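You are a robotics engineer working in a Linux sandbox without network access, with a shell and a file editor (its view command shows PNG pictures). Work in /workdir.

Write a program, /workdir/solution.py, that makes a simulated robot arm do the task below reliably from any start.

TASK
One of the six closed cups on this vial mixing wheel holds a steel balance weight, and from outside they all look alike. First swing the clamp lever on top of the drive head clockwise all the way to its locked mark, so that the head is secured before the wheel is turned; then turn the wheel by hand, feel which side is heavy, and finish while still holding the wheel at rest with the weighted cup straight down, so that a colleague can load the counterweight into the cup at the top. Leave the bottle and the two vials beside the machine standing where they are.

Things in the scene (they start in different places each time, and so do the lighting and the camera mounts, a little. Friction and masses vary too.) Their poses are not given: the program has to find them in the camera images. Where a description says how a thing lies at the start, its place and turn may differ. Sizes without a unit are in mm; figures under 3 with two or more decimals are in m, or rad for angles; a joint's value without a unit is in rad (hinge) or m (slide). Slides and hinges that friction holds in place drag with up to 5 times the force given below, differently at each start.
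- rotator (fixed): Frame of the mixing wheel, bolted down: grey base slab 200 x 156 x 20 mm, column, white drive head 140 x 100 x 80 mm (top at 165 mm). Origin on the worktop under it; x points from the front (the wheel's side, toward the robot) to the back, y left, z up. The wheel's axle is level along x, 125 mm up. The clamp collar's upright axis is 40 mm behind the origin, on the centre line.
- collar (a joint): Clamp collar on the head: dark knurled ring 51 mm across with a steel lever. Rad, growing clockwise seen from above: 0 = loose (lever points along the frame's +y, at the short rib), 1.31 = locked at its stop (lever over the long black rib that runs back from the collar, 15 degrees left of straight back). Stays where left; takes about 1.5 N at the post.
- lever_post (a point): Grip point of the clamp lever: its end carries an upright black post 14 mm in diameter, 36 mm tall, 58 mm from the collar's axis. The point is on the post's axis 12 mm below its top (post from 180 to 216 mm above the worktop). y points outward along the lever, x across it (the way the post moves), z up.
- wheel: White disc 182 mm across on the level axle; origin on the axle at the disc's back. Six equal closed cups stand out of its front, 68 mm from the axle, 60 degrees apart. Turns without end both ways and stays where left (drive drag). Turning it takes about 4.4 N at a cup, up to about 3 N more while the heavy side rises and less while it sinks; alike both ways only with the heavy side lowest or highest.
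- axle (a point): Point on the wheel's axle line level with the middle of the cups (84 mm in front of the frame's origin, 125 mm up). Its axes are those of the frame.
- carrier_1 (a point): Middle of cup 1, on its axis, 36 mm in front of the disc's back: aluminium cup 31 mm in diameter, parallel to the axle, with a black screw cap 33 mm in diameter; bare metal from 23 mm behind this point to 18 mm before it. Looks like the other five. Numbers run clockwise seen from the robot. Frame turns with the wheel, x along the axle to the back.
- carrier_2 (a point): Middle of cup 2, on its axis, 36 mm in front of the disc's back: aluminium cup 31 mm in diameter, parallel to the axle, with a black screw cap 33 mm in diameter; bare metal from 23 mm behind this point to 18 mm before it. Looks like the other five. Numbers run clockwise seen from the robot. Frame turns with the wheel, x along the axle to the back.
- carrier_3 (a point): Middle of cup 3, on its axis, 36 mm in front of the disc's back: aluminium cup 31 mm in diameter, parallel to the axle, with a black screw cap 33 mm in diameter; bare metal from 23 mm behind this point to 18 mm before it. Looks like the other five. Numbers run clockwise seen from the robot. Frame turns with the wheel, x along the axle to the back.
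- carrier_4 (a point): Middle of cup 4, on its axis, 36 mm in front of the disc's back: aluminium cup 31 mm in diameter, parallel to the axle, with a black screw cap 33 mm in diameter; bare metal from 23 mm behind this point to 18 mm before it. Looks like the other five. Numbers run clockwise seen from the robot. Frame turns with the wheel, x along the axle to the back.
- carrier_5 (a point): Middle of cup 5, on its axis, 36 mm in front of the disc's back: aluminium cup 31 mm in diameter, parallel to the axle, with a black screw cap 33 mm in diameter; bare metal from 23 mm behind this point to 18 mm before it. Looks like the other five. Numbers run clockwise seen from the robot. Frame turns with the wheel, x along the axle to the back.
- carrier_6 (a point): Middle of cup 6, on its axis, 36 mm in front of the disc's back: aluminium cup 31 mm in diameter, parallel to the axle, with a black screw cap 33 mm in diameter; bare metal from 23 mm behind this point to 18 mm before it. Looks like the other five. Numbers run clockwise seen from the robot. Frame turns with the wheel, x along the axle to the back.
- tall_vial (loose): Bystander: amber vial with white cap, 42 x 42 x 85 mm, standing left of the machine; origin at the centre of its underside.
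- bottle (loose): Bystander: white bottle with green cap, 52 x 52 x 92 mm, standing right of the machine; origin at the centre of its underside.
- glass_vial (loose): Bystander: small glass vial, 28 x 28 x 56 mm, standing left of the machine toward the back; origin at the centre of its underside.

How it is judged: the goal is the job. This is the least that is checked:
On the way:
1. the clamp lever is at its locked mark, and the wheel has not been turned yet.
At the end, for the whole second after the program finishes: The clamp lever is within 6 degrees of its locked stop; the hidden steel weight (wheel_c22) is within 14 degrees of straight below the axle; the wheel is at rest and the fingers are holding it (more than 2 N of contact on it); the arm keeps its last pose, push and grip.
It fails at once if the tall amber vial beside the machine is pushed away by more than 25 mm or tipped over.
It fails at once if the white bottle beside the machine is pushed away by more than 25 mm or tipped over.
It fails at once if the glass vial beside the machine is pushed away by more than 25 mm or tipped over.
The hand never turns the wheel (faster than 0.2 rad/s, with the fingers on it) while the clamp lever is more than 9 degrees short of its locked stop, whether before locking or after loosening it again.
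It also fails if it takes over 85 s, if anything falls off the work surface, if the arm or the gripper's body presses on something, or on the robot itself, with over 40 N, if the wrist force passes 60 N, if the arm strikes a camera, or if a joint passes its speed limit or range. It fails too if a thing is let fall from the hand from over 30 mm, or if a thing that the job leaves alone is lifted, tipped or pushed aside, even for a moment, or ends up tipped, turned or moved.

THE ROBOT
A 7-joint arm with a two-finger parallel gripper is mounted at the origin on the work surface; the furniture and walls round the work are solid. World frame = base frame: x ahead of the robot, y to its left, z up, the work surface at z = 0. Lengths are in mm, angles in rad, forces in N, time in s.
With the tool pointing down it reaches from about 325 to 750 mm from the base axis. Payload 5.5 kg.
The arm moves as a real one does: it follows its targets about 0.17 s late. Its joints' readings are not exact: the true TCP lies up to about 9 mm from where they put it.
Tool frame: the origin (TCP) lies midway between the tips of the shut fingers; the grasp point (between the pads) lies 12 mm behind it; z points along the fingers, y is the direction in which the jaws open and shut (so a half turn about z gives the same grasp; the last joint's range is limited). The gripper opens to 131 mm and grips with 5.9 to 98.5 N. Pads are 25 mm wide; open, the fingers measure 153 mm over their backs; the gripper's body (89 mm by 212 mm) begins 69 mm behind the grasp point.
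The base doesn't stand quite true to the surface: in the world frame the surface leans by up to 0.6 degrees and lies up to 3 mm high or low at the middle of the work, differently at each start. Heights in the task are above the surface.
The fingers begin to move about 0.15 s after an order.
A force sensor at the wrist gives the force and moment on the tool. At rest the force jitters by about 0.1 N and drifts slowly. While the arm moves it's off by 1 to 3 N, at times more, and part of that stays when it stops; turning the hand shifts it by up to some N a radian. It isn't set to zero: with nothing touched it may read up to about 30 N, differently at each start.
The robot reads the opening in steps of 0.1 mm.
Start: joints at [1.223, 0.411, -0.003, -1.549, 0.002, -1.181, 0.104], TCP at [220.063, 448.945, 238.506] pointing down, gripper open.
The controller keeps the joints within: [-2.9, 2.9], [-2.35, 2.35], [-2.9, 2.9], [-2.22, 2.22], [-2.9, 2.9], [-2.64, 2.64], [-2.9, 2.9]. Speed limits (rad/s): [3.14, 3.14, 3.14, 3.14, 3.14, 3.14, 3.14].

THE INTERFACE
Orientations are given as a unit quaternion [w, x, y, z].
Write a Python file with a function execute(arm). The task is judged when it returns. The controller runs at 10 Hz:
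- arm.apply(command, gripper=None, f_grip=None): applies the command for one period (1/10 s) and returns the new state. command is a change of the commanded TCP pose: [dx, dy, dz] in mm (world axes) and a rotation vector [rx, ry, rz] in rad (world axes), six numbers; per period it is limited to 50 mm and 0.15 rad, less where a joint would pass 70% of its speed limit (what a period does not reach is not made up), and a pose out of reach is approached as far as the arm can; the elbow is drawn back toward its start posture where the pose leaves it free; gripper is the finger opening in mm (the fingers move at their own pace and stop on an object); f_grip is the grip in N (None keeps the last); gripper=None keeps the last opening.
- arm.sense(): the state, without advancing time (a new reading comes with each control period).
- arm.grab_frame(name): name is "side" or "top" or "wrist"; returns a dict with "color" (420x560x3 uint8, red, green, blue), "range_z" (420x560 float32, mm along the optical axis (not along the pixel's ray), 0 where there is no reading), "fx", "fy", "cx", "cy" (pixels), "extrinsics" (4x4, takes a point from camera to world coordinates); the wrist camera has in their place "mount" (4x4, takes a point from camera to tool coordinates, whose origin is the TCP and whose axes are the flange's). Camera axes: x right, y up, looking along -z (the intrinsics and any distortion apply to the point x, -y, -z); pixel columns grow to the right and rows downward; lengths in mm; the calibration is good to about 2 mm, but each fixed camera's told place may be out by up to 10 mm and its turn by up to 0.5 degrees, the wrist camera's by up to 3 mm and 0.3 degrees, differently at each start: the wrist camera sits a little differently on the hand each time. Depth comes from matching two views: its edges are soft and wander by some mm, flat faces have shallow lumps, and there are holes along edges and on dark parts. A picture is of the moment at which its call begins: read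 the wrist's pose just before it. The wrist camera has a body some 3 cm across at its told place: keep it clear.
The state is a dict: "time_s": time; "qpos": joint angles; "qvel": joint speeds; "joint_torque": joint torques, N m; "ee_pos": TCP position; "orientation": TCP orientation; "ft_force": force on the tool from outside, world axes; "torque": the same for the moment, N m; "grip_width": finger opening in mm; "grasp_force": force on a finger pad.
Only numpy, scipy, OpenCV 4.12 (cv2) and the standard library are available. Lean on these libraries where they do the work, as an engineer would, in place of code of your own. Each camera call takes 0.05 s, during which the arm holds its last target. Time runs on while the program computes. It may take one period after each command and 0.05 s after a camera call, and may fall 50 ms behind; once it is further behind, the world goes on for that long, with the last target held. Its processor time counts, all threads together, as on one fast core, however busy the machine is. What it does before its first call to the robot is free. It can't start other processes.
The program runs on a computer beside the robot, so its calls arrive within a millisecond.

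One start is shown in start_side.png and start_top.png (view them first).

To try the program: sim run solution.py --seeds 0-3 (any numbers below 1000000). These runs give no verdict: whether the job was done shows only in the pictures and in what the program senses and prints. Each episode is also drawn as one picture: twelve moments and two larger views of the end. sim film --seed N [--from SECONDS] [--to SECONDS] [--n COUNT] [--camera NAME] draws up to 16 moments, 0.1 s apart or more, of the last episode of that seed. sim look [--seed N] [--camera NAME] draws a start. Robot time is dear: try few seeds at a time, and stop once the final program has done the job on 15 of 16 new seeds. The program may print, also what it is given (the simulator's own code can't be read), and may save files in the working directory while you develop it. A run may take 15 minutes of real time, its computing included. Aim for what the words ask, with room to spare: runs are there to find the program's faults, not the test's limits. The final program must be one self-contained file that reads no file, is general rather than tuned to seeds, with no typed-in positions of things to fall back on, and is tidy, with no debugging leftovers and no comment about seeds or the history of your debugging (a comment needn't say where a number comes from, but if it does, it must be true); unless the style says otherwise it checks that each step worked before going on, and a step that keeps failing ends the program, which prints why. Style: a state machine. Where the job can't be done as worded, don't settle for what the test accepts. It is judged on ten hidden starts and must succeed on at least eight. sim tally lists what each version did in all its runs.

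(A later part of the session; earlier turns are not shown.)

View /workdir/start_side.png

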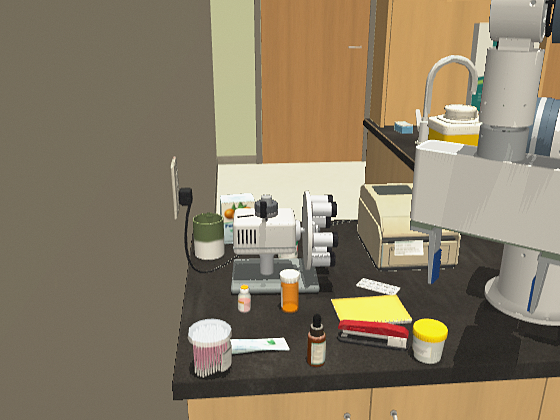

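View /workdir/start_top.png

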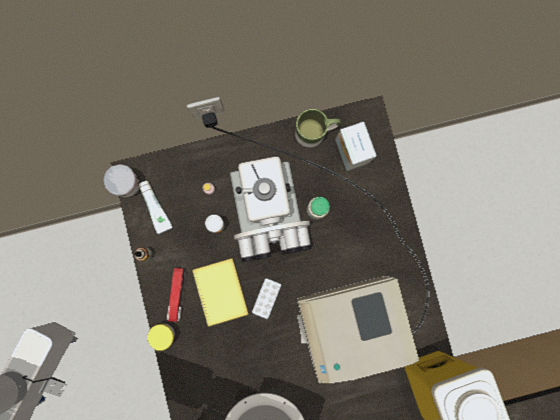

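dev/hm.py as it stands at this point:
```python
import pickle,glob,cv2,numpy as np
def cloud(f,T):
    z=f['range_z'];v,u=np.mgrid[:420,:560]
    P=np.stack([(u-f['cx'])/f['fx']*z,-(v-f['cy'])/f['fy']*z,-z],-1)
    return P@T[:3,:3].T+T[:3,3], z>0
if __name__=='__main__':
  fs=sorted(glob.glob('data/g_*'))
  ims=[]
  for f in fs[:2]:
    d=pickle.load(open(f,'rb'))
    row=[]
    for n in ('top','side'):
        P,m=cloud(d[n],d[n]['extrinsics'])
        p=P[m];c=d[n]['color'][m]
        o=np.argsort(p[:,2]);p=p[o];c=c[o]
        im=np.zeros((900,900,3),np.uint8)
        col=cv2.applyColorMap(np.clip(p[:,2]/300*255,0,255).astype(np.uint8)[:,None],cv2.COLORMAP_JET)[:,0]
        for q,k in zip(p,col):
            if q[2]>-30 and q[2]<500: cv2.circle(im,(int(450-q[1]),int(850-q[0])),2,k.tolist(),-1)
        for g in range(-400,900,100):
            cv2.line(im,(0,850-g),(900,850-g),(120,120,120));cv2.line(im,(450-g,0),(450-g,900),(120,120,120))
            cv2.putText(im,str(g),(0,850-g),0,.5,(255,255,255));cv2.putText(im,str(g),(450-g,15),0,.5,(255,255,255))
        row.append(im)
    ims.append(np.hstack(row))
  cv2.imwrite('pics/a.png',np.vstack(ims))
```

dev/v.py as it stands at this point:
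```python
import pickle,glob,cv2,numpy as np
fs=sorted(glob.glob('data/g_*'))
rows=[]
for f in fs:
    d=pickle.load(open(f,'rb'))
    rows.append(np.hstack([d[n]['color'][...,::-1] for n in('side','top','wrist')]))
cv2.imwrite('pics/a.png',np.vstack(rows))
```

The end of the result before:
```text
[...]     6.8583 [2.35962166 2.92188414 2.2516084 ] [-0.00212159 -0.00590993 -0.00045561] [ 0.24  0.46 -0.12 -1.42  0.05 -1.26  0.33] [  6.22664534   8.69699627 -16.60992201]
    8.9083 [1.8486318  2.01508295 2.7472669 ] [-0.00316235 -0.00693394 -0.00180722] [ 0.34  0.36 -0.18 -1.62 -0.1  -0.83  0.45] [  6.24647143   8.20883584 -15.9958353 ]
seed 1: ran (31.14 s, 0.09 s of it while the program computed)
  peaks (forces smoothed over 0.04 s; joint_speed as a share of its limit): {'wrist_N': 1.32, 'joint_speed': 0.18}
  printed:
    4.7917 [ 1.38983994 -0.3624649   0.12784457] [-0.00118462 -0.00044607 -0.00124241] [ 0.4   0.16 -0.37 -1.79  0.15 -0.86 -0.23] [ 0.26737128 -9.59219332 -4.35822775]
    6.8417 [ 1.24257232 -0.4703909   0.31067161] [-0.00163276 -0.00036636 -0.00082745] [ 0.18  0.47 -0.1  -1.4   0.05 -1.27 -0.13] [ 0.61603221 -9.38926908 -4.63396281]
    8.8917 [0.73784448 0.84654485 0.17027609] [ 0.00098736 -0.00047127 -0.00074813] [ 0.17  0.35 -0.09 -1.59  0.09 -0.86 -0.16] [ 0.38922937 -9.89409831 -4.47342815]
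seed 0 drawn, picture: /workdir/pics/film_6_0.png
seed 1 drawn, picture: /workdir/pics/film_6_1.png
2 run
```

```bash
cd /workdir; cat > dev/plot.py <<'E'
import cv2,numpy as np
def plot(t,series,fn,W=1700,h=220):
    ims=[]
    cols=[(0,0,220),(0,150,0),(220,0,0),(0,150,200),(200,0,200),(150,150,0),(0,0,0)]
    for name,Y in series:
        Y=np.asarray(Y,float).reshape(len(t),-1);im=np.full((h,W,3),255,np.uint8)
        lo,hi=np.nanmin(Y),np.nanmax(Y)+1e-9
        fx=lambda a:60+(a-t[0])/(t[-1]-t[0])*(W-70); fy=lambda a:h-15-(a-lo)/(hi-lo)*(h-30)
        for g in np.linspace(lo,hi,5):
            cv2.line(im,(60,int(fy(g))),(W,int(fy(g))),(225,)*3);cv2.putText(im,'%.3g'%g,(0,int(fy(g))),0,.4,(0,0,0))
        for g in np.arange(np.ceil(t[0]),t[-1],1 if t[-1]-t[0]<45 else 2):
            cv2.line(im,(int(fx(g)),0),(int(fx(g)),h),(225,)*3);cv2.putText(im,'%d'%g,(int(fx(g)),h-2),0,.35,(0,0,0))
        for k in range(Y.shape[1]):
            cv2.polylines(im,[np.c_[fx(t),fy(Y[:,k])].astype(np.int32)],False,cols[k%7],1,cv2.LINE_AA)
        cv2.putText(im,name,(70,14),0,.5,(0,0,0));ims.append(im)
    cv2.imwrite(fn,np.vstack(ims))
E
cat > dev/v.py <<'E'
import pickle,glob,cv2,numpy as np
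from plot import plot
rows=[]
for i,f in enumerate(sorted(glob.glob('data/l_*'))):
    d=pickle.load(open(f,'rb'))
    rows.append(np.hstack([v['color'][...,::-1] for s,v in d['views']]))
    rows.append(np.hstack([cv2.applyColorMap(np.clip((v['range_z']-150)/400*255,0,255).astype(np.uint8),cv2.COLORMAP_JET)*(v['range_z']>0)[...,None] for s,v in d['views']]))
    L=[l[0] for l in d['log']];g=lambda k:np.array([s[k] for s in L])
    t=g('time_s')
    plot(t,[('pos',g('ee_pos')-g('ee_pos')[-1]),('F',g('ft_force')-g('ft_force')[-1]),('M',g('torque')-g('torque')[-1]),('w',g('grip_width')),('gf',g('grasp_force')),('jt',np.clip(g('joint_torque')-g('joint_torque')[-1],-20,20))],'pics/p%d.png'%i)
    print(g('grip_width')[100:135])
cv2.imwrite('pics/a.png',np.vstack(rows))
E
python3 dev/v.py
```

View /workdir/pics/a.png

View /workdir/pics/p0.png

View /workdir/pics/film_6_0.png

```text
[131.052 131.052 131.052 131.052 131.052 131.052 131.052 125.96  105.592
  82.544  59.094  42.746  40.334  40.066  40.066  40.066  40.066  40.066
  40.066  40.066  40.066  40.066  45.158  57.754  59.764  60.032  60.032
  60.032  60.032  60.032  60.032  60.032  60.032  60.032  60.032]
[131.052 131.052 131.052 131.052 131.052 131.052 131.052 125.96  105.592
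  82.544  59.094  42.746  40.334  40.066  40.066  40.066  40.066  40.066
  40.066  40.066  40.066  40.066  45.158  57.754  59.764  60.032  60.032
  60.032  60.032  60.032  60.032  60.032  60.032  60.032  60.032]
```

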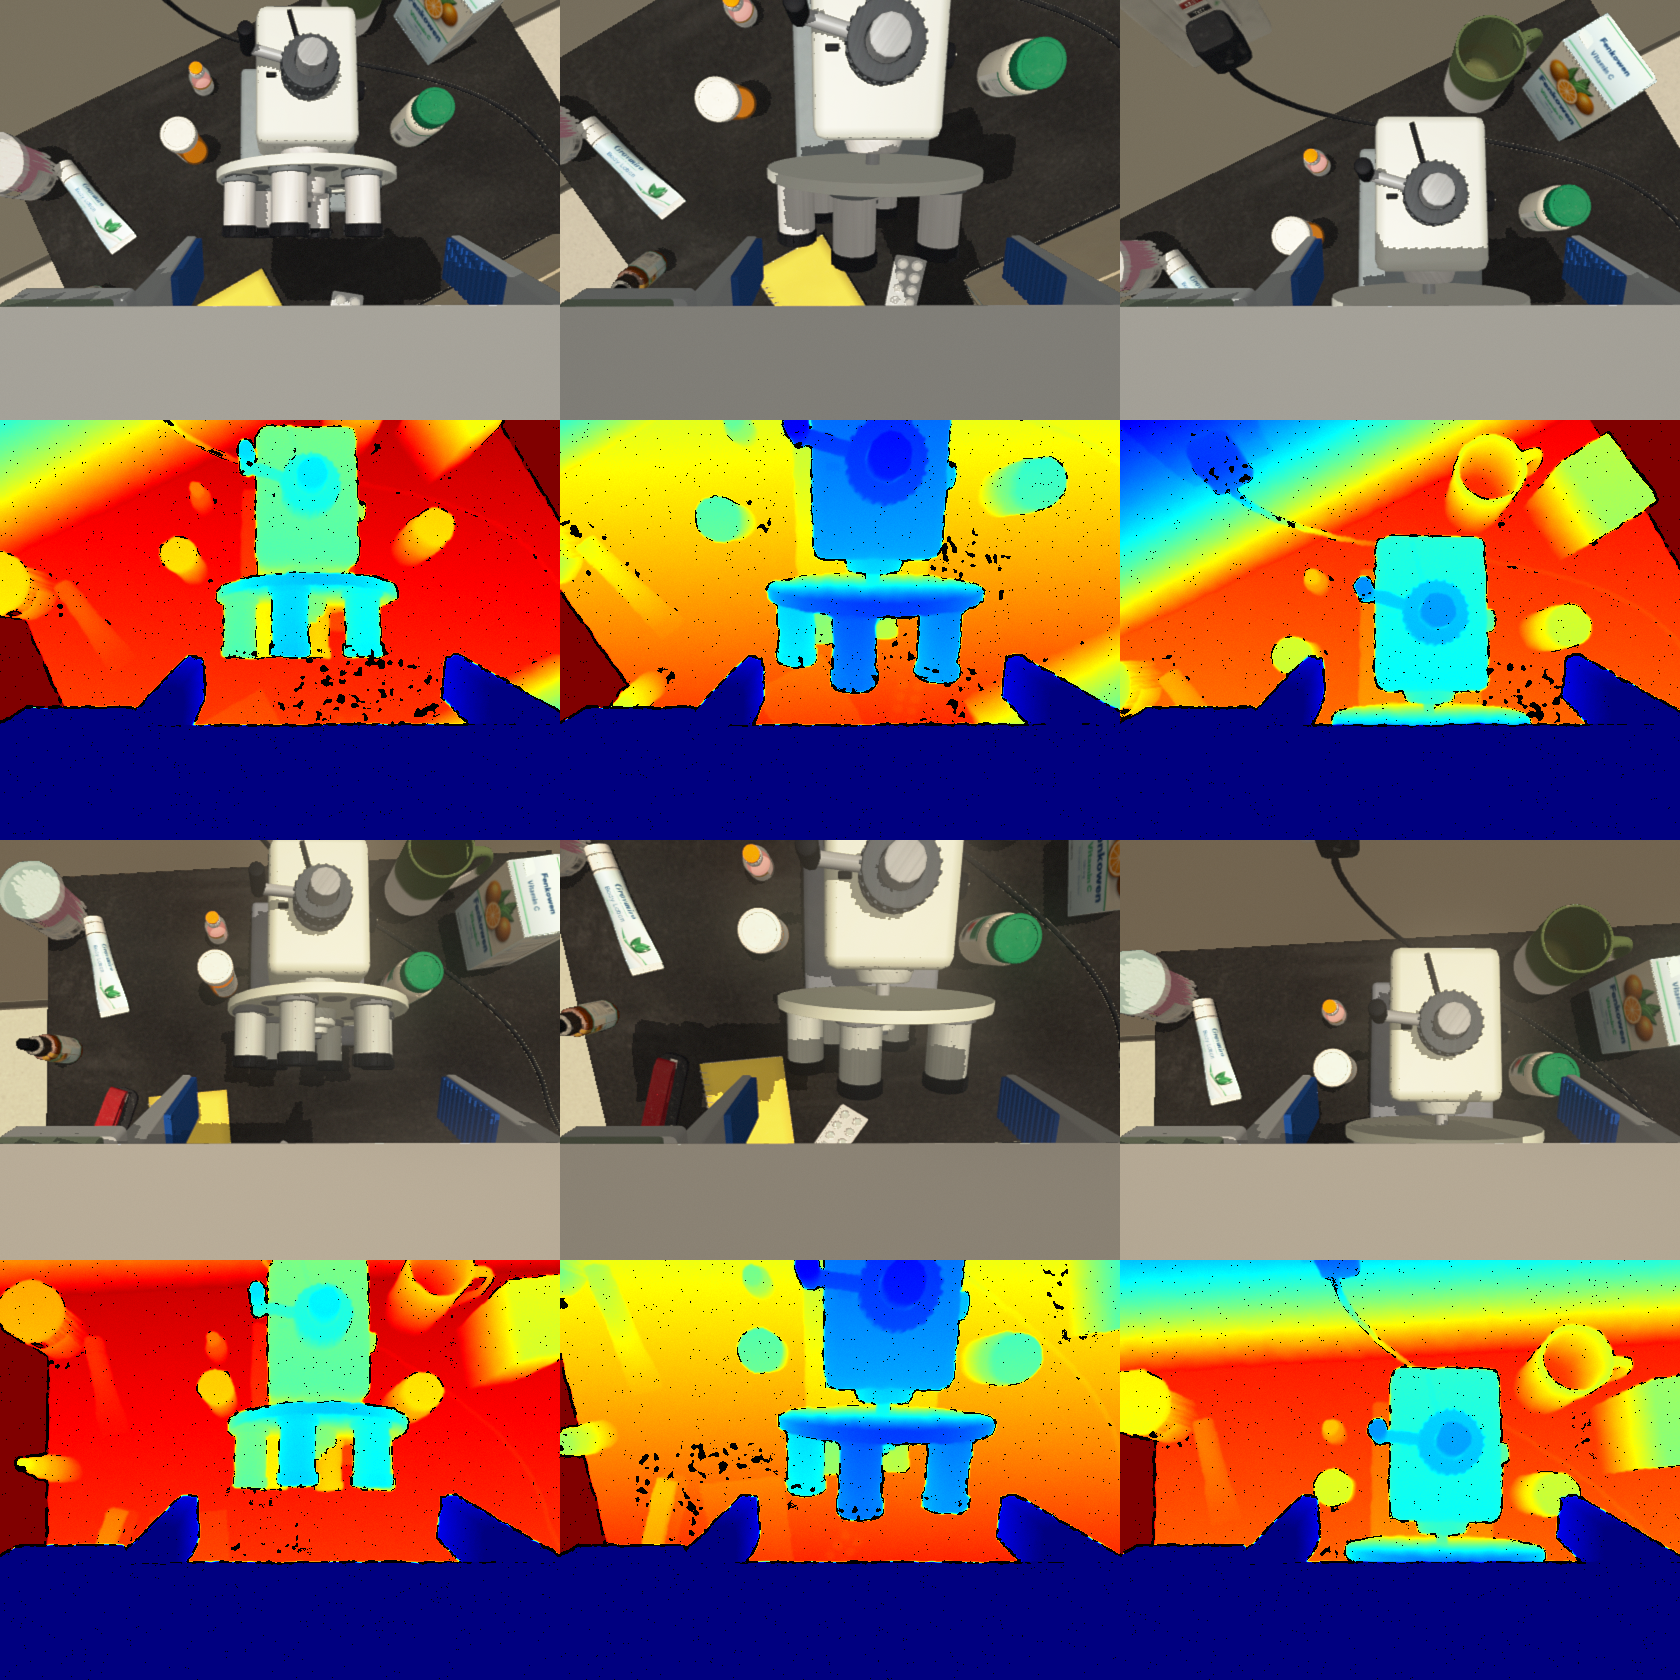

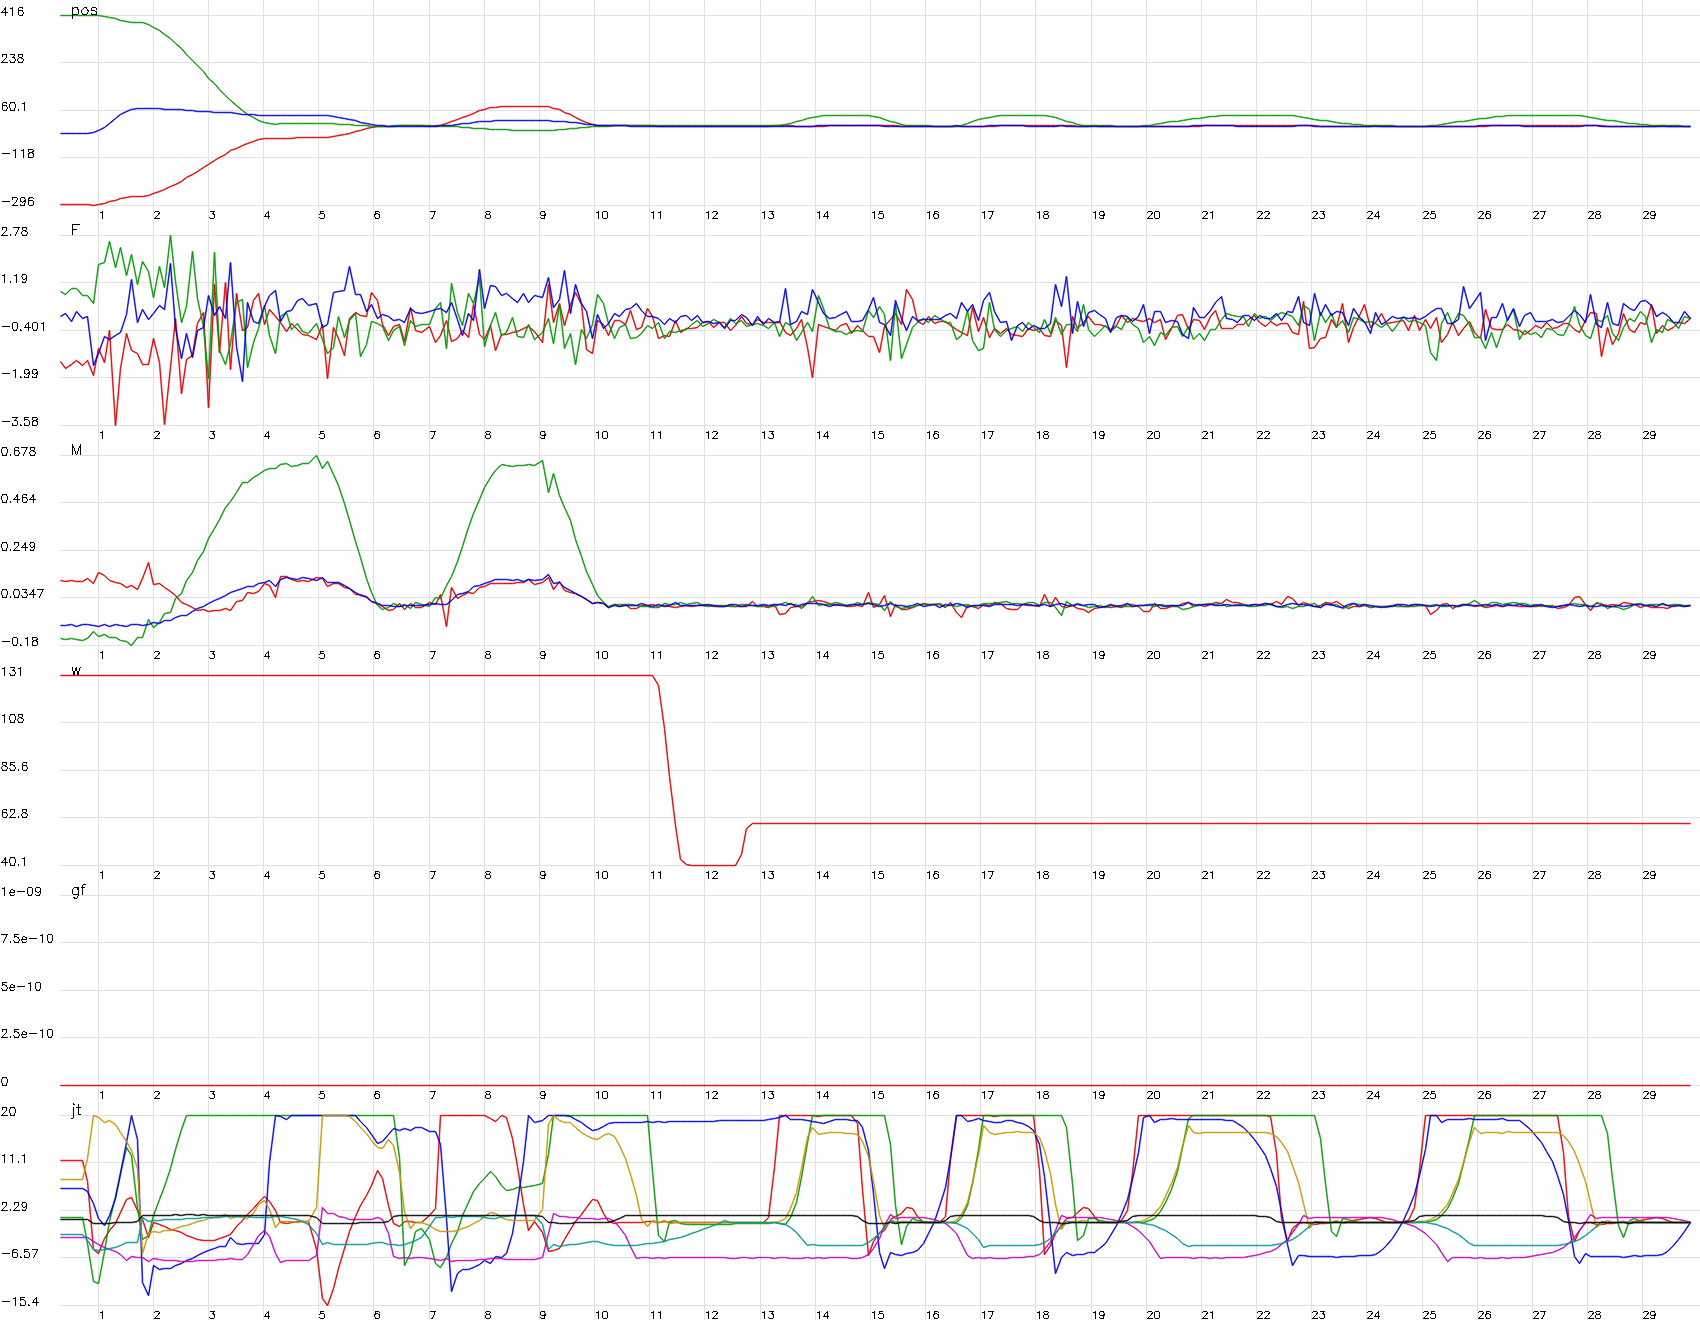

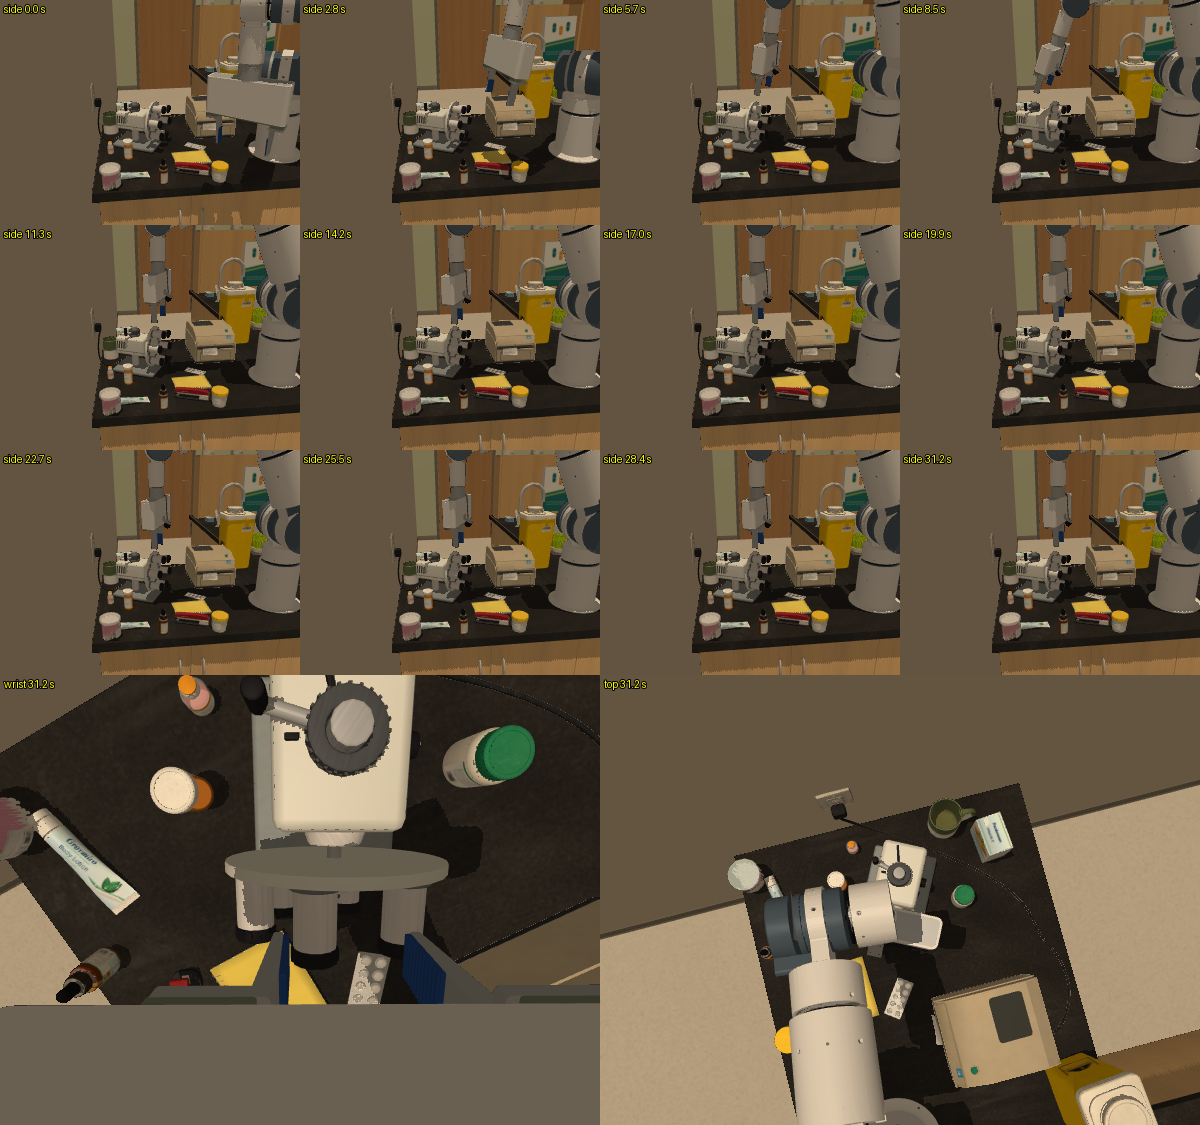

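```bash
cd /workdir; cat > dev/v2.py <<'E'
import pickle,glob,cv2,numpy as np
from hm import cloud
from scipy.spatial.transform import Rotation as Rot
def scat(p,a,b,c,ra,rb,rc,S=3):
    im=np.full((int((rb[1]-rb[0])*S),int((ra[1]-ra[0])*S),3),255,np.uint8)
    for g in range(-300,300,10):
        k=(200,)*3 if g%50==0 else (238,)*3
        cv2.line(im,(int((g-ra[0])*S),0),(int((g-ra[0])*S),2000),k);cv2.line(im,(0,int((rb[1]-g)*S)),(2000,int((rb[1]-g)*S)),k)
        if g%50==0: cv2.putText(im,str(g),(int((g-ra[0])*S),12),0,.4,(0,0,0));cv2.putText(im,str(g),(0,int((rb[1]-g)*S)),0,.4,(0,0,0))
    col=cv2.applyColorMap(np.clip((p[:,c]-rc[0])/(rc[1]-rc[0])*255,0,255).astype(np.uint8)[:,None],cv2.COLORMAP_JET)[:,0]
    for q,k in zip(p,col): cv2.circle(im,(int((q[a]-ra[0])*S),int((rb[1]-q[b])*S)),1,k.tolist(),-1)
    return im
def W(s,v):
    T=np.eye(4);T[:3,:3]=Rot.from_quat(s['orientation'],scalar_first=True).as_matrix();T[:3,3]=s['ee_pos'];return T@v['mount']
if __name__=='__main__':
  d=pickle.load(open(sorted(glob.glob('data/l_*'))[0],'rb'));x,y,yaw=d['coarse'];rows=[]
  for s,v in d['views'][:2]:
    P,m=cloud(v,W(s,v));p=Rot.from_euler('z',-yaw).apply(P[m]-[x,y,0]);p=p[(p[:,2]>60)&(p[:,2]<230)&(abs(p[:,1])<100)&(abs(p[:,0])<130)]
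    rows.append(np.hstack([scat(p,0,1,2,(-130,130),(-100,100),(100,220),2.5),scat(p,0,2,1,(-130,130),(40,240),(-90,90),2.5),scat(p[p[:,0]<-66],1,2,0,(-100,100),(40,240),(-120,-60),2.5)]))
  P,m=cloud(v,v['mount']);p=P[m];p=p[(p[:,2]<10)&(p[:,2]>-100)&(abs(p[:,0])<30)]
  rows.append(np.hstack([scat(p,1,2,0,(-115,115),(-90,10),(-20,20),5),scat(p,0,2,1,(-65,65),(-90,10),(-80,80),5)]))
  cv2.imwrite('pics/a.png',np.vstack(rows))
E
python3 dev/v2.py
```

View /workdir/pics/a.png

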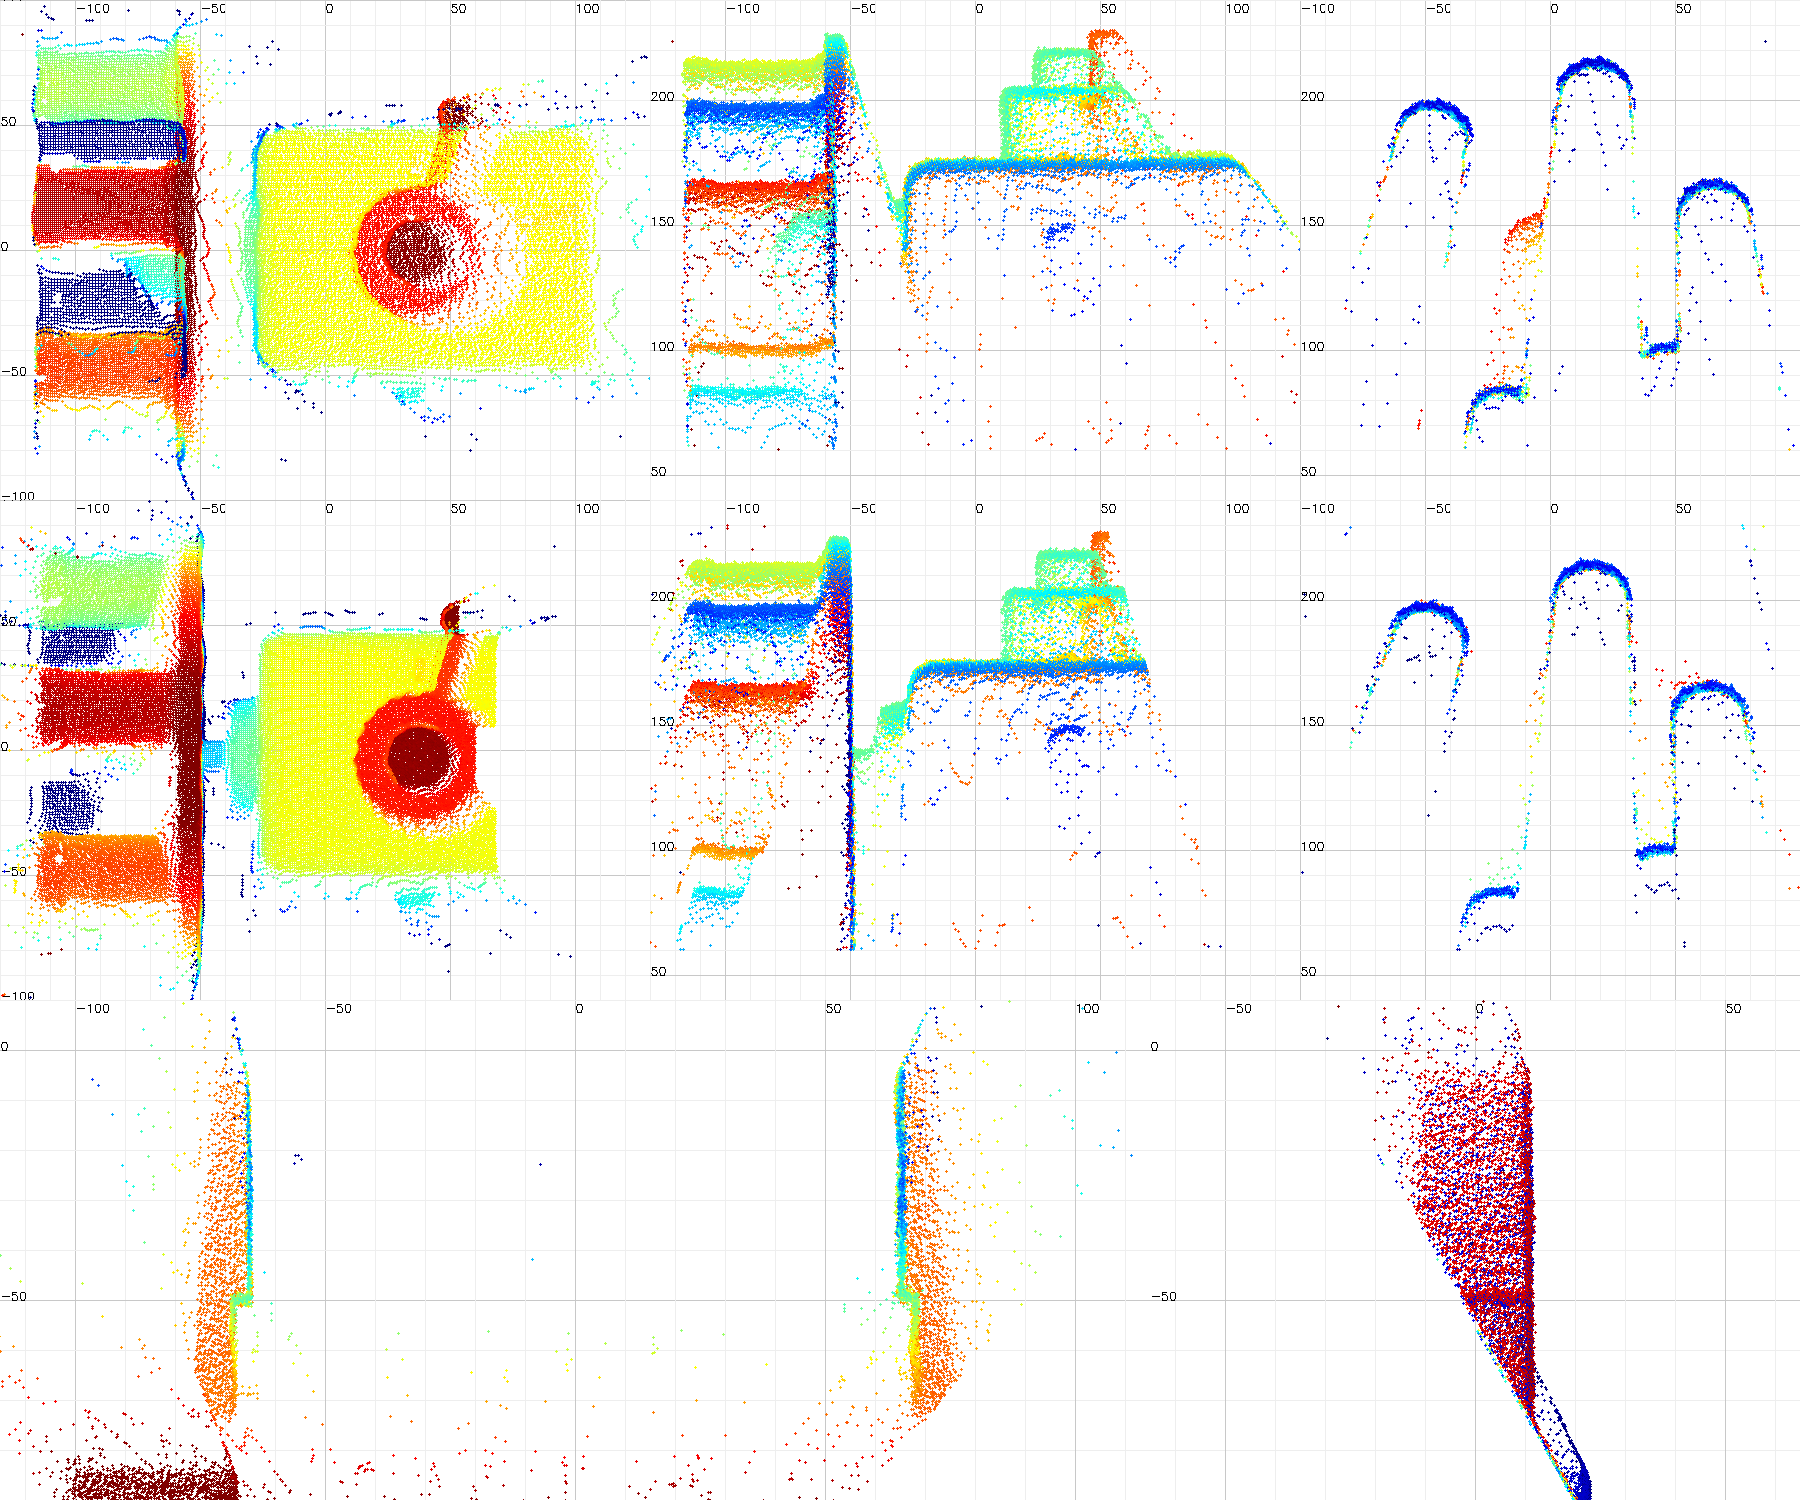

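```bash
cd /workdir; cat > solution.py <<'E'
"""Lock the mixing wheel's clamp, find its weighted cup by feel and hold it straight down.

Units are mm, rad, N and s. Cup angles are counted from the top of the wheel toward the
machine's +y; the lever's angle grows clockwise from above, 0 along the machine's +y.
"""
from dataclasses import dataclass

import cv2
import numpy as np
from scipy.optimize import least_squares
from scipy.spatial.transform import Rotation

# The machine, in its own frame.
HEAD_TOP = 165.0
COLLAR_X = 40.0
COLLAR_RADIUS = 25.5
POST_ARM = 58.0
POST_RADIUS = 7.0
POST_TOP = 216.0
LOCKED = 1.31
AXLE = np.array([-84.0, 0.0, 125.0])
DISC_RADIUS = 91.0
CUP_ARM = 68.0
CUP_RADIUS = 15.5
PITCH = np.pi / 3


class StepFailed(Exception):
    """A step did not have the effect it should have had."""


def wrap(angle, period):
    return (angle + period / 2) % period - period / 2


# ---------------------------------------------------------------- vision

@dataclass
class Machine:
    """Where the machine stands, and the angles of its lever and of the cup nearest the top."""
    origin: np.ndarray
    yaw: float
    phase: float = 0.0
    lever: float = 0.0

    @property
    def axes(self):
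        return Rotation.from_euler("z", self.yaw)

    def to_local(self, points):
        return (points - self.origin) @ self.axes.as_matrix()

    def to_world(self, position, rotation):
        return self.origin + self.axes.apply(position), self.axes * rotation


def point_cloud(frame, camera_to_world, max_step):
    """World points of a depth picture, less those on depth steps of over max_step."""
    depth = frame["range_z"]
    step = cv2.morphologyEx(depth, cv2.MORPH_GRADIENT, np.ones((3, 3), np.uint8))
    rows, cols = np.nonzero((depth > 0) & (step < max_step))
    z = depth[rows, cols]
    points = np.c_[(cols - frame["cx"]) / frame["fx"] * z, (frame["cy"] - rows) / frame["fy"] * z, -z]
    return points @ camera_to_world[:3, :3].T + camera_to_world[:3, 3]


def locate_machine(points):
    """Rough pose: the best match of the machine's outline in a height map of the arm's reach."""
    cell, half, reach = 4.0, 40, 900.0
    points = points[(points[:, 0] > 0) & (np.hypot(points[:, 0], points[:, 1]) < reach) & (points[:, 2] < 260)]
    heights = np.zeros((int(reach / cell), int(2 * reach / cell)), np.float32)
    cells = ((points[:, :2] + [0, reach]) / cell).astype(int)
    np.maximum.at(heights, tuple(cells.T), points[:, 2].astype(np.float32))
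    u, v = np.mgrid[-half:half + 1, -half:half + 1] * cell
    matches = []
    for yaw in np.radians(np.arange(-48, 49, 4)):
        x, y = u * np.cos(yaw) + v * np.sin(yaw), v * np.cos(yaw) - u * np.sin(yaw)
        model = np.zeros(x.shape, np.float32)
        model[(abs(x - COLLAR_X) < 70) & (abs(y) < 50)] = HEAD_TOP
        model[np.hypot(x - COLLAR_X, y) < COLLAR_RADIUS] = 190
        wheel = (x > -110) & (x < -48) & (abs(y) < 85)
        model[wheel] = 100 + np.sqrt(DISC_RADIUS ** 2 - y[wheel] ** 2)
        mask = ((abs(x) < 132) & (abs(y) < 100)).astype(np.float32)
        cost, _, (col, row), _ = cv2.minMaxLoc(cv2.matchTemplate(heights, model, cv2.TM_SQDIFF, mask=mask))
        matches.append((cost / mask.sum(), row, col, yaw))
    cost, row, col, yaw = min(matches)
    if cost > 80 ** 2:
        raise StepFailed("nothing in the top picture looks like the machine")
    return Machine(np.array([(row + half + 0.5) * cell, (col + half + 0.5) * cell - reach, 0.0]), yaw)


def solid(*excess):
    """Signed distance to a box or cylinder, from how far a point exceeds each of its bounds."""
    excess = np.array(excess)
    return np.linalg.norm(np.maximum(excess, 0), axis=0) + np.minimum(excess.max(axis=0), 0)


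def body_distance(points):
    """Signed distance to the head (with rounded edges), the collar, its knob and the disc."""
    x, y, z = points.T
    off_collar = np.hypot(x - COLLAR_X, y)
    return np.min([solid(abs(x - 42) - 58, abs(y) - 40, z - (HEAD_TOP - 10)) - 10,
                   solid(off_collar - COLLAR_RADIUS, z - 194),
                   solid(off_collar - 13, z - 210),
                   solid(np.hypot(y, z - AXLE[2]) - DISC_RADIUS, abs(x + 52) - 4)], axis=0)


def cup_distance(points, phase):
    """Signed distance to the nearest cup."""
    x, y, z = (points - AXLE).T
    radius, angle = np.hypot(y, z), wrap(np.arctan2(y, z) - phase, PITCH)
    return solid(np.hypot(radius * np.cos(angle) - CUP_ARM, radius * np.sin(angle)) - CUP_RADIUS, abs(x) - 28)


def lever_distance(points, angle):
    """Signed distance to the lever's rod and post."""
    x, y, z = (points - [COLLAR_X, 0, 0]).T
    along, across = x * np.sin(angle) + y * np.cos(angle), x * np.cos(angle) - y * np.sin(angle)
    return np.minimum(solid(np.hypot(across, z - 186) - 5, abs(along - POST_ARM / 2) - POST_ARM / 2),
                      solid(np.hypot(along - POST_ARM, across) - POST_RADIUS, z - POST_TOP))


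def best_angle(distance, points, candidates, part):
    """The candidate angle that puts a part's surface closest to the points."""
    if len(points) < 40:
        raise StepFailed(f"the {part} cannot be seen")
    costs = [np.minimum(abs(distance(points, angle)), 4).mean() for angle in candidates]
    if min(costs) > 2.5:
        raise StepFailed(f"the picture does not fit the shape of the {part}")
    return candidates[np.argmin(costs)]


def fit_machine(points, guess):
    """Exact pose, wheel angle and lever angle from a close view."""
    x, y, z = guess.to_local(points).T
    points = points[(abs(x) < 130) & (abs(y) < 100) & (z > 135) & (z < 240)]
    if len(points) < 2000:
        raise StepFailed("the machine is not in the wrist camera's view")
    sample = points[::len(points) // 2000]

    def misfit(p):
        local = Machine(p[:3], p[3]).to_local(sample)
        return np.minimum(body_distance(local), cup_distance(local, p[4]))

    def refine(p, scale):
        return least_squares(misfit, p, loss="cauchy", f_scale=scale, x_scale=[1, 1, 1, 0.01, 0.01],
                             ftol=1e-4, max_nfev=25)

    phases = np.radians(np.arange(-30, 30, 5))
    start = min((np.r_[guess.origin, guess.yaw, phase] for phase in phases),
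                key=lambda p: np.minimum(abs(misfit(p)), 20).sum())
    fit = refine(refine(start, 6.0).x, 1.0)
    if np.mean(abs(fit.fun) < 2.5) < 0.7:
        raise StepFailed("the picture does not fit the shape of the machine")
    machine = Machine(fit.x[:3], fit.x[3], wrap(fit.x[4], PITCH))

    local = machine.to_local(points)
    off_collar = np.hypot(local[:, 0] - COLLAR_X, local[:, 1])
    on_lever = local[(off_collar > 33) & (off_collar < 70) & (local[:, 2] > 180)]
    machine.lever = best_angle(lever_distance, on_lever, np.arange(-0.3, LOCKED + 0.3, 0.01), "lever")
    return machine
E
cat > dev/t.py <<'E'
import sys;sys.path.insert(0,'/workdir')
import solution as S,pickle,glob,numpy as np,time
from v2 import W
from scipy.optimize import least_squares
for f in sorted(glob.glob('data/g_*')):
    d=pickle.load(open(f,'rb'));print(S.locate_machine(S.point_cloud(d['top'],d['top']['extrinsics'],1e9)))
for f in sorted(glob.glob('data/l_*')):
    d=pickle.load(open(f,'rb'));g=S.locate_machine(S.point_cloud(d['top'],d['top']['extrinsics'],1e9));print(g)
    for s,v in d['views'][:2]:
        t=time.process_time();P=S.point_cloud(v,W(s,v),8);m=S.fit_machine(P,g);print(m,time.process_time()-t)
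        L=m.to_local(P);L=L[(abs(L[:,0])<130)&(abs(L[:,1])<100)&(L[:,2]>135)&(L[:,2]<240)]
        D=np.array([S.body_distance(L),S.cup_distance(L,m.phase),S.lever_distance(L,m.lever)]);k=D.argmin(0);r=D.min(0)
        print('  inl',np.mean(abs(r)<2.5),[( (k==i).sum(),np.percentile(r[k==i],[10,50,90]).round(2)) for i in range(3)])
        rr=np.hypot(L[:,0]-40,L[:,1]);print('  collar',np.median(L[(rr>16)&(rr<22),2]),'knob',np.median(L[rr<10,2]),'rod',np.percentile(L[(rr>33)&(rr<45)&(L[:,2]>175),2],90),'post',L[(rr>50)&(rr<66)&(L[:,2]>175),2].max(), 'headx',np.percentile(L[(L[:,2]>158)&(L[:,0]>-38),0],[.3,99.7]),'cup front',np.percentile(L[:,0],.3))
        for off in ([10,10,8,.06],[-12,10,-8,-.06],[12,-12,0,.05]):
            m2=S.fit_machine(P,S.Machine(m.origin+off[:3],m.yaw+off[3]));print('   ',(m2.origin-m.origin).round(2),round(m2.yaw-m.yaw,3),round(m2.phase-m.phase,3))
E
python3 dev/t.py
```

```text
Machine(origin=array([594.,  10.,   0.]), yaw=np.float64(-0.20943951023931956), phase=0.0, lever=0.0)
Machine(origin=array([606., -58.,   0.]), yaw=np.float64(-0.13962634015954636), phase=0.0, lever=0.0)
Machine(origin=array([570., -58.,   0.]), yaw=np.float64(0.0), phase=0.0, lever=0.0)
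Machine(origin=array([602.,  26.,   0.]), yaw=np.float64(0.20943951023931956), phase=0.0, lever=0.0)
Machine(origin=array([594.,  10.,   0.]), yaw=np.float64(-0.20943951023931956), phase=0.0, lever=0.0)
Machine(origin=array([591.71114156,  10.59658705,   9.43461921]), yaw=np.float64(-0.20377668223481815), phase=np.float64(0.27673343486541313), lever=np.float64(0.2800000000000005)) 0.24540493800000007
  inl 0.9649032258064516 [(np.int64(13532), array([-1.06,  0.26,  1.73])), (np.int64(5406), array([-1.49, -0.49,  1.  ])), (np.int64(437), array([-0.8 ,  0.36,  1.56]))]
  collar 194.3628315717237 knob 209.49272603296188 rod 191.38103061468217 post 218.47337826626207 headx [-24.08766405 107.4281371 ] cup front -112.03981269161868
    [-0.18 -0.02 -0.01] 0.0 0.001
    [ 0. -0.  0.] 0.0 0.0
    [-0.07 -0.01  0.02] 0.001 0.001
Machine(origin=array([591.50548456,   8.72235867,   8.57037823]), yaw=np.float64(-0.20496270296456776), phase=np.float64(0.275190215809091), lever=np.float64(0.2800000000000005)) 0.24829443299999987
  inl 0.9710791925465838 [(np.int64(18643), array([-1.03,  0.13,  1.51])), (np.int64(6275), array([-1.37, -0.49,  0.56])), (np.int64(842), array([-0.75,  0.34,  1.52]))]
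  collar 194.7397851221884 knob 209.630190338301 rod 191.56001891847455 post 218.77475761576966 headx [-22.533591    70.19730837] cup front -109.98405858961394
    [ 0.01 -0.01 -0.02] 0.001 0.002
    [-0.  0.  0.] 0.0 -0.0
    [-0.11 -0.04  0.01] 0.0 0.001
Machine(origin=array([602.,  26.,   0.]), yaw=np.float64(0.20943951023931956), phase=0.0, lever=0.0)
Machine(origin=array([610.8851193 ,  11.58007928,   5.06756078]), yaw=np.float64(0.20117557045418874), phase=np.float64(0.3410972974966765), lever=np.float64(0.11000000000000038)) 0.19328950199999984
  inl 0.9687831489619639 [(np.int64(13697), array([-1.09,  0.04,  1.36])), (np.int64(5607), array([-1.  , -0.03,  1.35])), (np.int64(493), array([-1.4 , -0.28,  0.58]))]
  collar 194.24049297756102 knob 209.13682171875232 rod 190.62354413652432 post 218.19159164034895 headx [-24.30678092 108.23104445] cup front -112.69428354497725
    [ 0.03  0.13 -0.01] 0.001 -0.0
    [-0.01  0.01 -0.  ] -0.0 0.0
    [0.04 0.03 0.01] -0.0 -0.001
Machine(origin=array([610.11195715,  11.91179115,   3.93206415]), yaw=np.float64(0.20223369015502302), phase=np.float64(0.33758387433719683), lever=np.float64(0.12000000000000038)) 0.2402386139999999
  inl 0.9694138673382346 [(np.int64(17386), array([-1.03, -0.  ,  1.23])), (np.int64(6269), array([-0.93, -0.09,  0.99])), (np.int64(964), array([-1.17, -0.08,  0.73]))]
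  collar 194.4311220328742 knob 209.41655659777663 rod 190.8827993708623 post 218.19731991271073 headx [-23.39633245  62.49046809] cup front -110.72118988103446
    [ 0.12 -0.01  0.01] 0.001 0.001
    [ 0.12 -0.05  0.03] 0.001 0.001
    [ 0.06 -0.03  0.  ] -0.001 -0.001
```

```bash
cd /workdir; cp solution.py dev/vision.txt; cat > dev/rest.txt <<'E'


# ---------------------------------------------------------------- motion

FINGER_THICKNESS = 11.0
FORCE_LIMIT = 45.0


def orientation_of(state):
    return Rotation.from_quat(state["orientation"], scalar_first=True)


class Hand:
    """Smooth, force-guarded moves of the TCP. A pose is (position, Rotation) in the world."""

    def __init__(self, arm):
        self.arm = arm
        self.state = arm.sense()
        self.free_force = self.state["ft_force"]
        self.anchor()

    def anchor(self):
        """Take the measured pose as the commanded one; for use at rest, touching nothing."""
        self.position, self.rotation = self.state["ee_pos"], orientation_of(self.state)

    def step(self, pose=None, **grip):
        position, rotation = pose or (self.position, self.rotation)
        command = np.r_[position - self.position, (rotation * self.rotation.inv()).as_rotvec()]
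        self.state = self.arm.apply(command, **grip)
        self.position, self.rotation = position, rotation
        force = np.linalg.norm(self.state["ft_force"] - self.free_force)
        if force > FORCE_LIMIT:
            raise StepFailed(f"the hand met {force:.0f} N")
        return self.state

    def wait(self, seconds, **grip):
        return [self.step(**grip) for _ in range(round(seconds * 10))]

    def follow(self, path, start, end, seconds, **grip):
        """Go along path(s) from s = start to s = end; returns the states on the way."""
        speed = np.ones(max(round(seconds * 10), 3))
        ramp = max(len(speed) // 4, 1)
        speed[:ramp] = speed[:-ramp - 1:-1] = (np.arange(ramp) + 1) / (ramp + 1)
        return [self.step(path(start + (end - start) * s), **grip) for s in np.cumsum(speed) / speed.sum()]

    def move(self, pose, speed=150.0, turn_rate=0.7, **grip):
        """Go straight to a pose at about the given mean speeds."""
        position, rotation = self.position, self.rotation
        shift, turn = pose[0] - position, (pose[1] * rotation.inv()).as_rotvec()
        seconds = max(np.linalg.norm(shift) / speed, np.linalg.norm(turn) / turn_rate, 0.4)
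        self.follow(lambda s: (position + s * shift, Rotation.from_rotvec(s * turn) * rotation), 0, 1, seconds, **grip)

    def resting_force(self, seconds=0.3):
        return np.mean([state["ft_force"] for state in self.wait(seconds)], axis=0)

    def look(self):
        """Point cloud from the wrist camera."""
        state = self.arm.sense()
        frame = self.arm.grab_frame("wrist")
        tool = np.eye(4)
        tool[:3, :3], tool[:3, 3] = orientation_of(state).as_matrix(), state["ee_pos"]
        return point_cloud(frame, tool @ frame["mount"], 8.0)


DOWN = Rotation.from_euler("x", np.pi)


def survey_pose(machine):
    """The wrist camera sees the cups and the lever's whole swing from here."""
    return machine.to_world([-85, 0, 305], Rotation.from_euler("y", -0.42) * DOWN)


def lever_pose(machine, angle, gap=0.0, lift=0.0):
    """The back of the shut fingers `gap` behind the post. The hand leans over the collar,
    which keeps its body and camera away from whatever is behind the machine."""
    swing = Rotation.from_euler("z", np.pi / 2 - angle)
    offset = [POST_ARM + 4, POST_RADIUS + FINGER_THICKNESS + gap, POST_TOP - 22 + lift]
    return machine.to_world([COLLAR_X, 0, 0] + swing.apply(offset), swing * Rotation.from_euler("y", -0.42) * DOWN)


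def cup_pose(machine, angle, lift=0.0, skew=0.0):
    """The fingers astride the cup at this angle, pointing at the axle unless skewed."""
    lean = Rotation.from_euler("x", skew - angle)
    cup = AXLE + CUP_ARM * np.array([0, np.sin(angle), np.cos(angle)])
    return machine.to_world(cup + lean.apply([0, 0, lift - 16]), lean * DOWN)
E
cat > dev/wrap.txt <<'E'

import pickle as _pk
class _Rec:
    def __init__(s,a): s.a=a;s.log=[];s.frames=[]
    def sense(s): return s.a.sense()
    def apply(s,c,**k):
        st=s.a.apply(c,**k);s.log.append((st,np.array(c),k));return st
    def grab_frame(s,n):
        st=s.a.sense();f=s.a.grab_frame(n);s.frames.append((n,st,f));return f
_ex=execute
def execute(arm):
    r=_Rec(arm);f0=arm.sense()['ft_force'];res=None
    try: res=_ex(r)
    finally:
        fn='/workdir/data/r_%d.pkl'%int(abs(f0[0])*1e6);print('log',fn)
        _pk.dump({'log':r.log,'frames':r.frames,'res':res},open(fn,'wb'))
E
cat > dev/exp.txt <<'E'

def execute(arm):
    h=Hand(arm);f=arm.grab_frame('top');m=locate_machine(point_cloud(f,f['extrinsics'],np.inf))
    h.move((h.position+[30,-30,70],h.rotation),gripper=131);h.move(survey_pose(m),speed=250,turn_rate=.8);h.wait(.5);h.anchor()
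    m=fit_machine(h.look(),m);print(m)
    a=m.lever
    h.move(lever_pose(m,a,10,50),turn_rate=.9,gripper=0,f_grip=40);h.move(lever_pose(m,a,10),speed=60);h.wait(.2);f0=h.resting_force()
    h.follow(lambda s:lever_pose(m,s),a-10/58,LOCKED-.08,3.);h.wait(.2)
    t=m.axes.apply([np.cos(LOCKED),-np.sin(LOCKED),0]);d=-(h.resting_force(.2)-f0)@t;print('drag',d)
    for s in np.arange(LOCKED-.07,LOCKED+.2,.01):
        p=-(h.step(lever_pose(m,s))['ft_force']-f0)@t;print(round(s,2),round(p,1),end=' | ')
        if p>max(d,2)+8: break
    h.move(lever_pose(m,s,10));h.move(lever_pose(m,s,10,50));h.move(survey_pose(m),gripper=131);h.wait(.5)
    m=fit_machine(h.look(),m);print(m,h.state['time_s'])
    if m.lever<1.22: return
    a=m.phase;path=lambda s:cup_pose(m,s);marks=[]
    for k in range(6):
        h.move(cup_pose(m,a,45),gripper=52,turn_rate=.9);h.move(cup_pose(m,a),speed=70);h.wait(.2)
        if k<2: h.wait(.6,gripper=0,f_grip=10);print('w',h.state['grip_width'],h.state['ft_force']-h.free_force)
        h.wait(.2,gripper=35,f_grip=60)
        t0=h.state['time_s']
        h.follow(path,a,-.25,abs(a+.25)/.5)
        h.follow(path,-.25,.25,1.4);h.follow(path,.25,-.25,1.4);h.follow(path,-.25,0,.6);h.wait(.8,gripper=52)
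        marks.append((t0,h.state['time_s']))
        if k==5: break
        h.wait(.2,gripper=35);h.follow(path,0,PITCH/2,1.);h.wait(.3,gripper=52);h.move(cup_pose(m,PITCH/2,45));a=-PITCH/2
    h.move(cup_pose(m,0,45));h.move(survey_pose(m),gripper=131);h.wait(.5);print(fit_machine(h.look(),m))
    return dict(origin=m.origin,yaw=m.yaw,marks=marks)
E
cat dev/vision.txt dev/rest.txt dev/exp.txt dev/wrap.txt > dev/e1.py; sim run dev/e1.py --seeds 1
```

```text
seed 1: ran (69.92 s, 0.12 s of it while the program computed)
  peaks (forces smoothed over 0.04 s; joint_speed as a share of its limit): {'wrist_N': 18.61, 'joint_speed': 0.47}
  printed:
    Machine(origin=array([610.93853773,  11.21990016,   4.75879051]), yaw=np.float64(0.1991535452329437), phase=np.float64(0.3392696704616579), lever=np.float64(0.11000000000000038))
    drag 6.299684742495745
    1.24 5.2 | 1.25 6.1 | 1.26 7.7 | 1.27 8.3 | 1.28 7.9 | 1.29 6.8 | 1.3 5.9 | 1.31 5.1 | 1.32 5.9 | 1.33 5.4 | 1.34 5.8 | 1.35 6.0 | 1.36 6.7 | 1.37 6.3 | 1.38 6.3 | 1.39 6.4 | 1.4 6.8 | 1.41 7.3 | 1.42 6.7 | 1.43 6.2 | 1.44 6.8 | 1.45 5.9 | 1.46 6.6 | 1.47 6.6 | 1.48 5.6 | 1.49 6.4 | 1.5 6.2 | Machine(origin=array([610.82012772,  10.7480867 ,   4.75254925]), yaw=np.float64(0.200329499591682), phase=np.float64(0.34262246918511996), lever=np.float64(1.3000000000000014)) 14.8167
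    w 30.954 [-5.53259929 10.06738625  7.08821351]
    w 30.82 [ 1.96258391 -4.53205305 13.25298404]
    Machine(origin=array([611.18067216,  10.73857356,   4.84735241]), yaw=np.float64(0.19778036989178596), phase=np.float64(0.04167585748071323), lever=np.float64(1.2900000000000014))
    log /workdir/data/r_1485605.pkl
seed 1 drawn, picture: /workdir/pics/film_7_1.png
1 run
```

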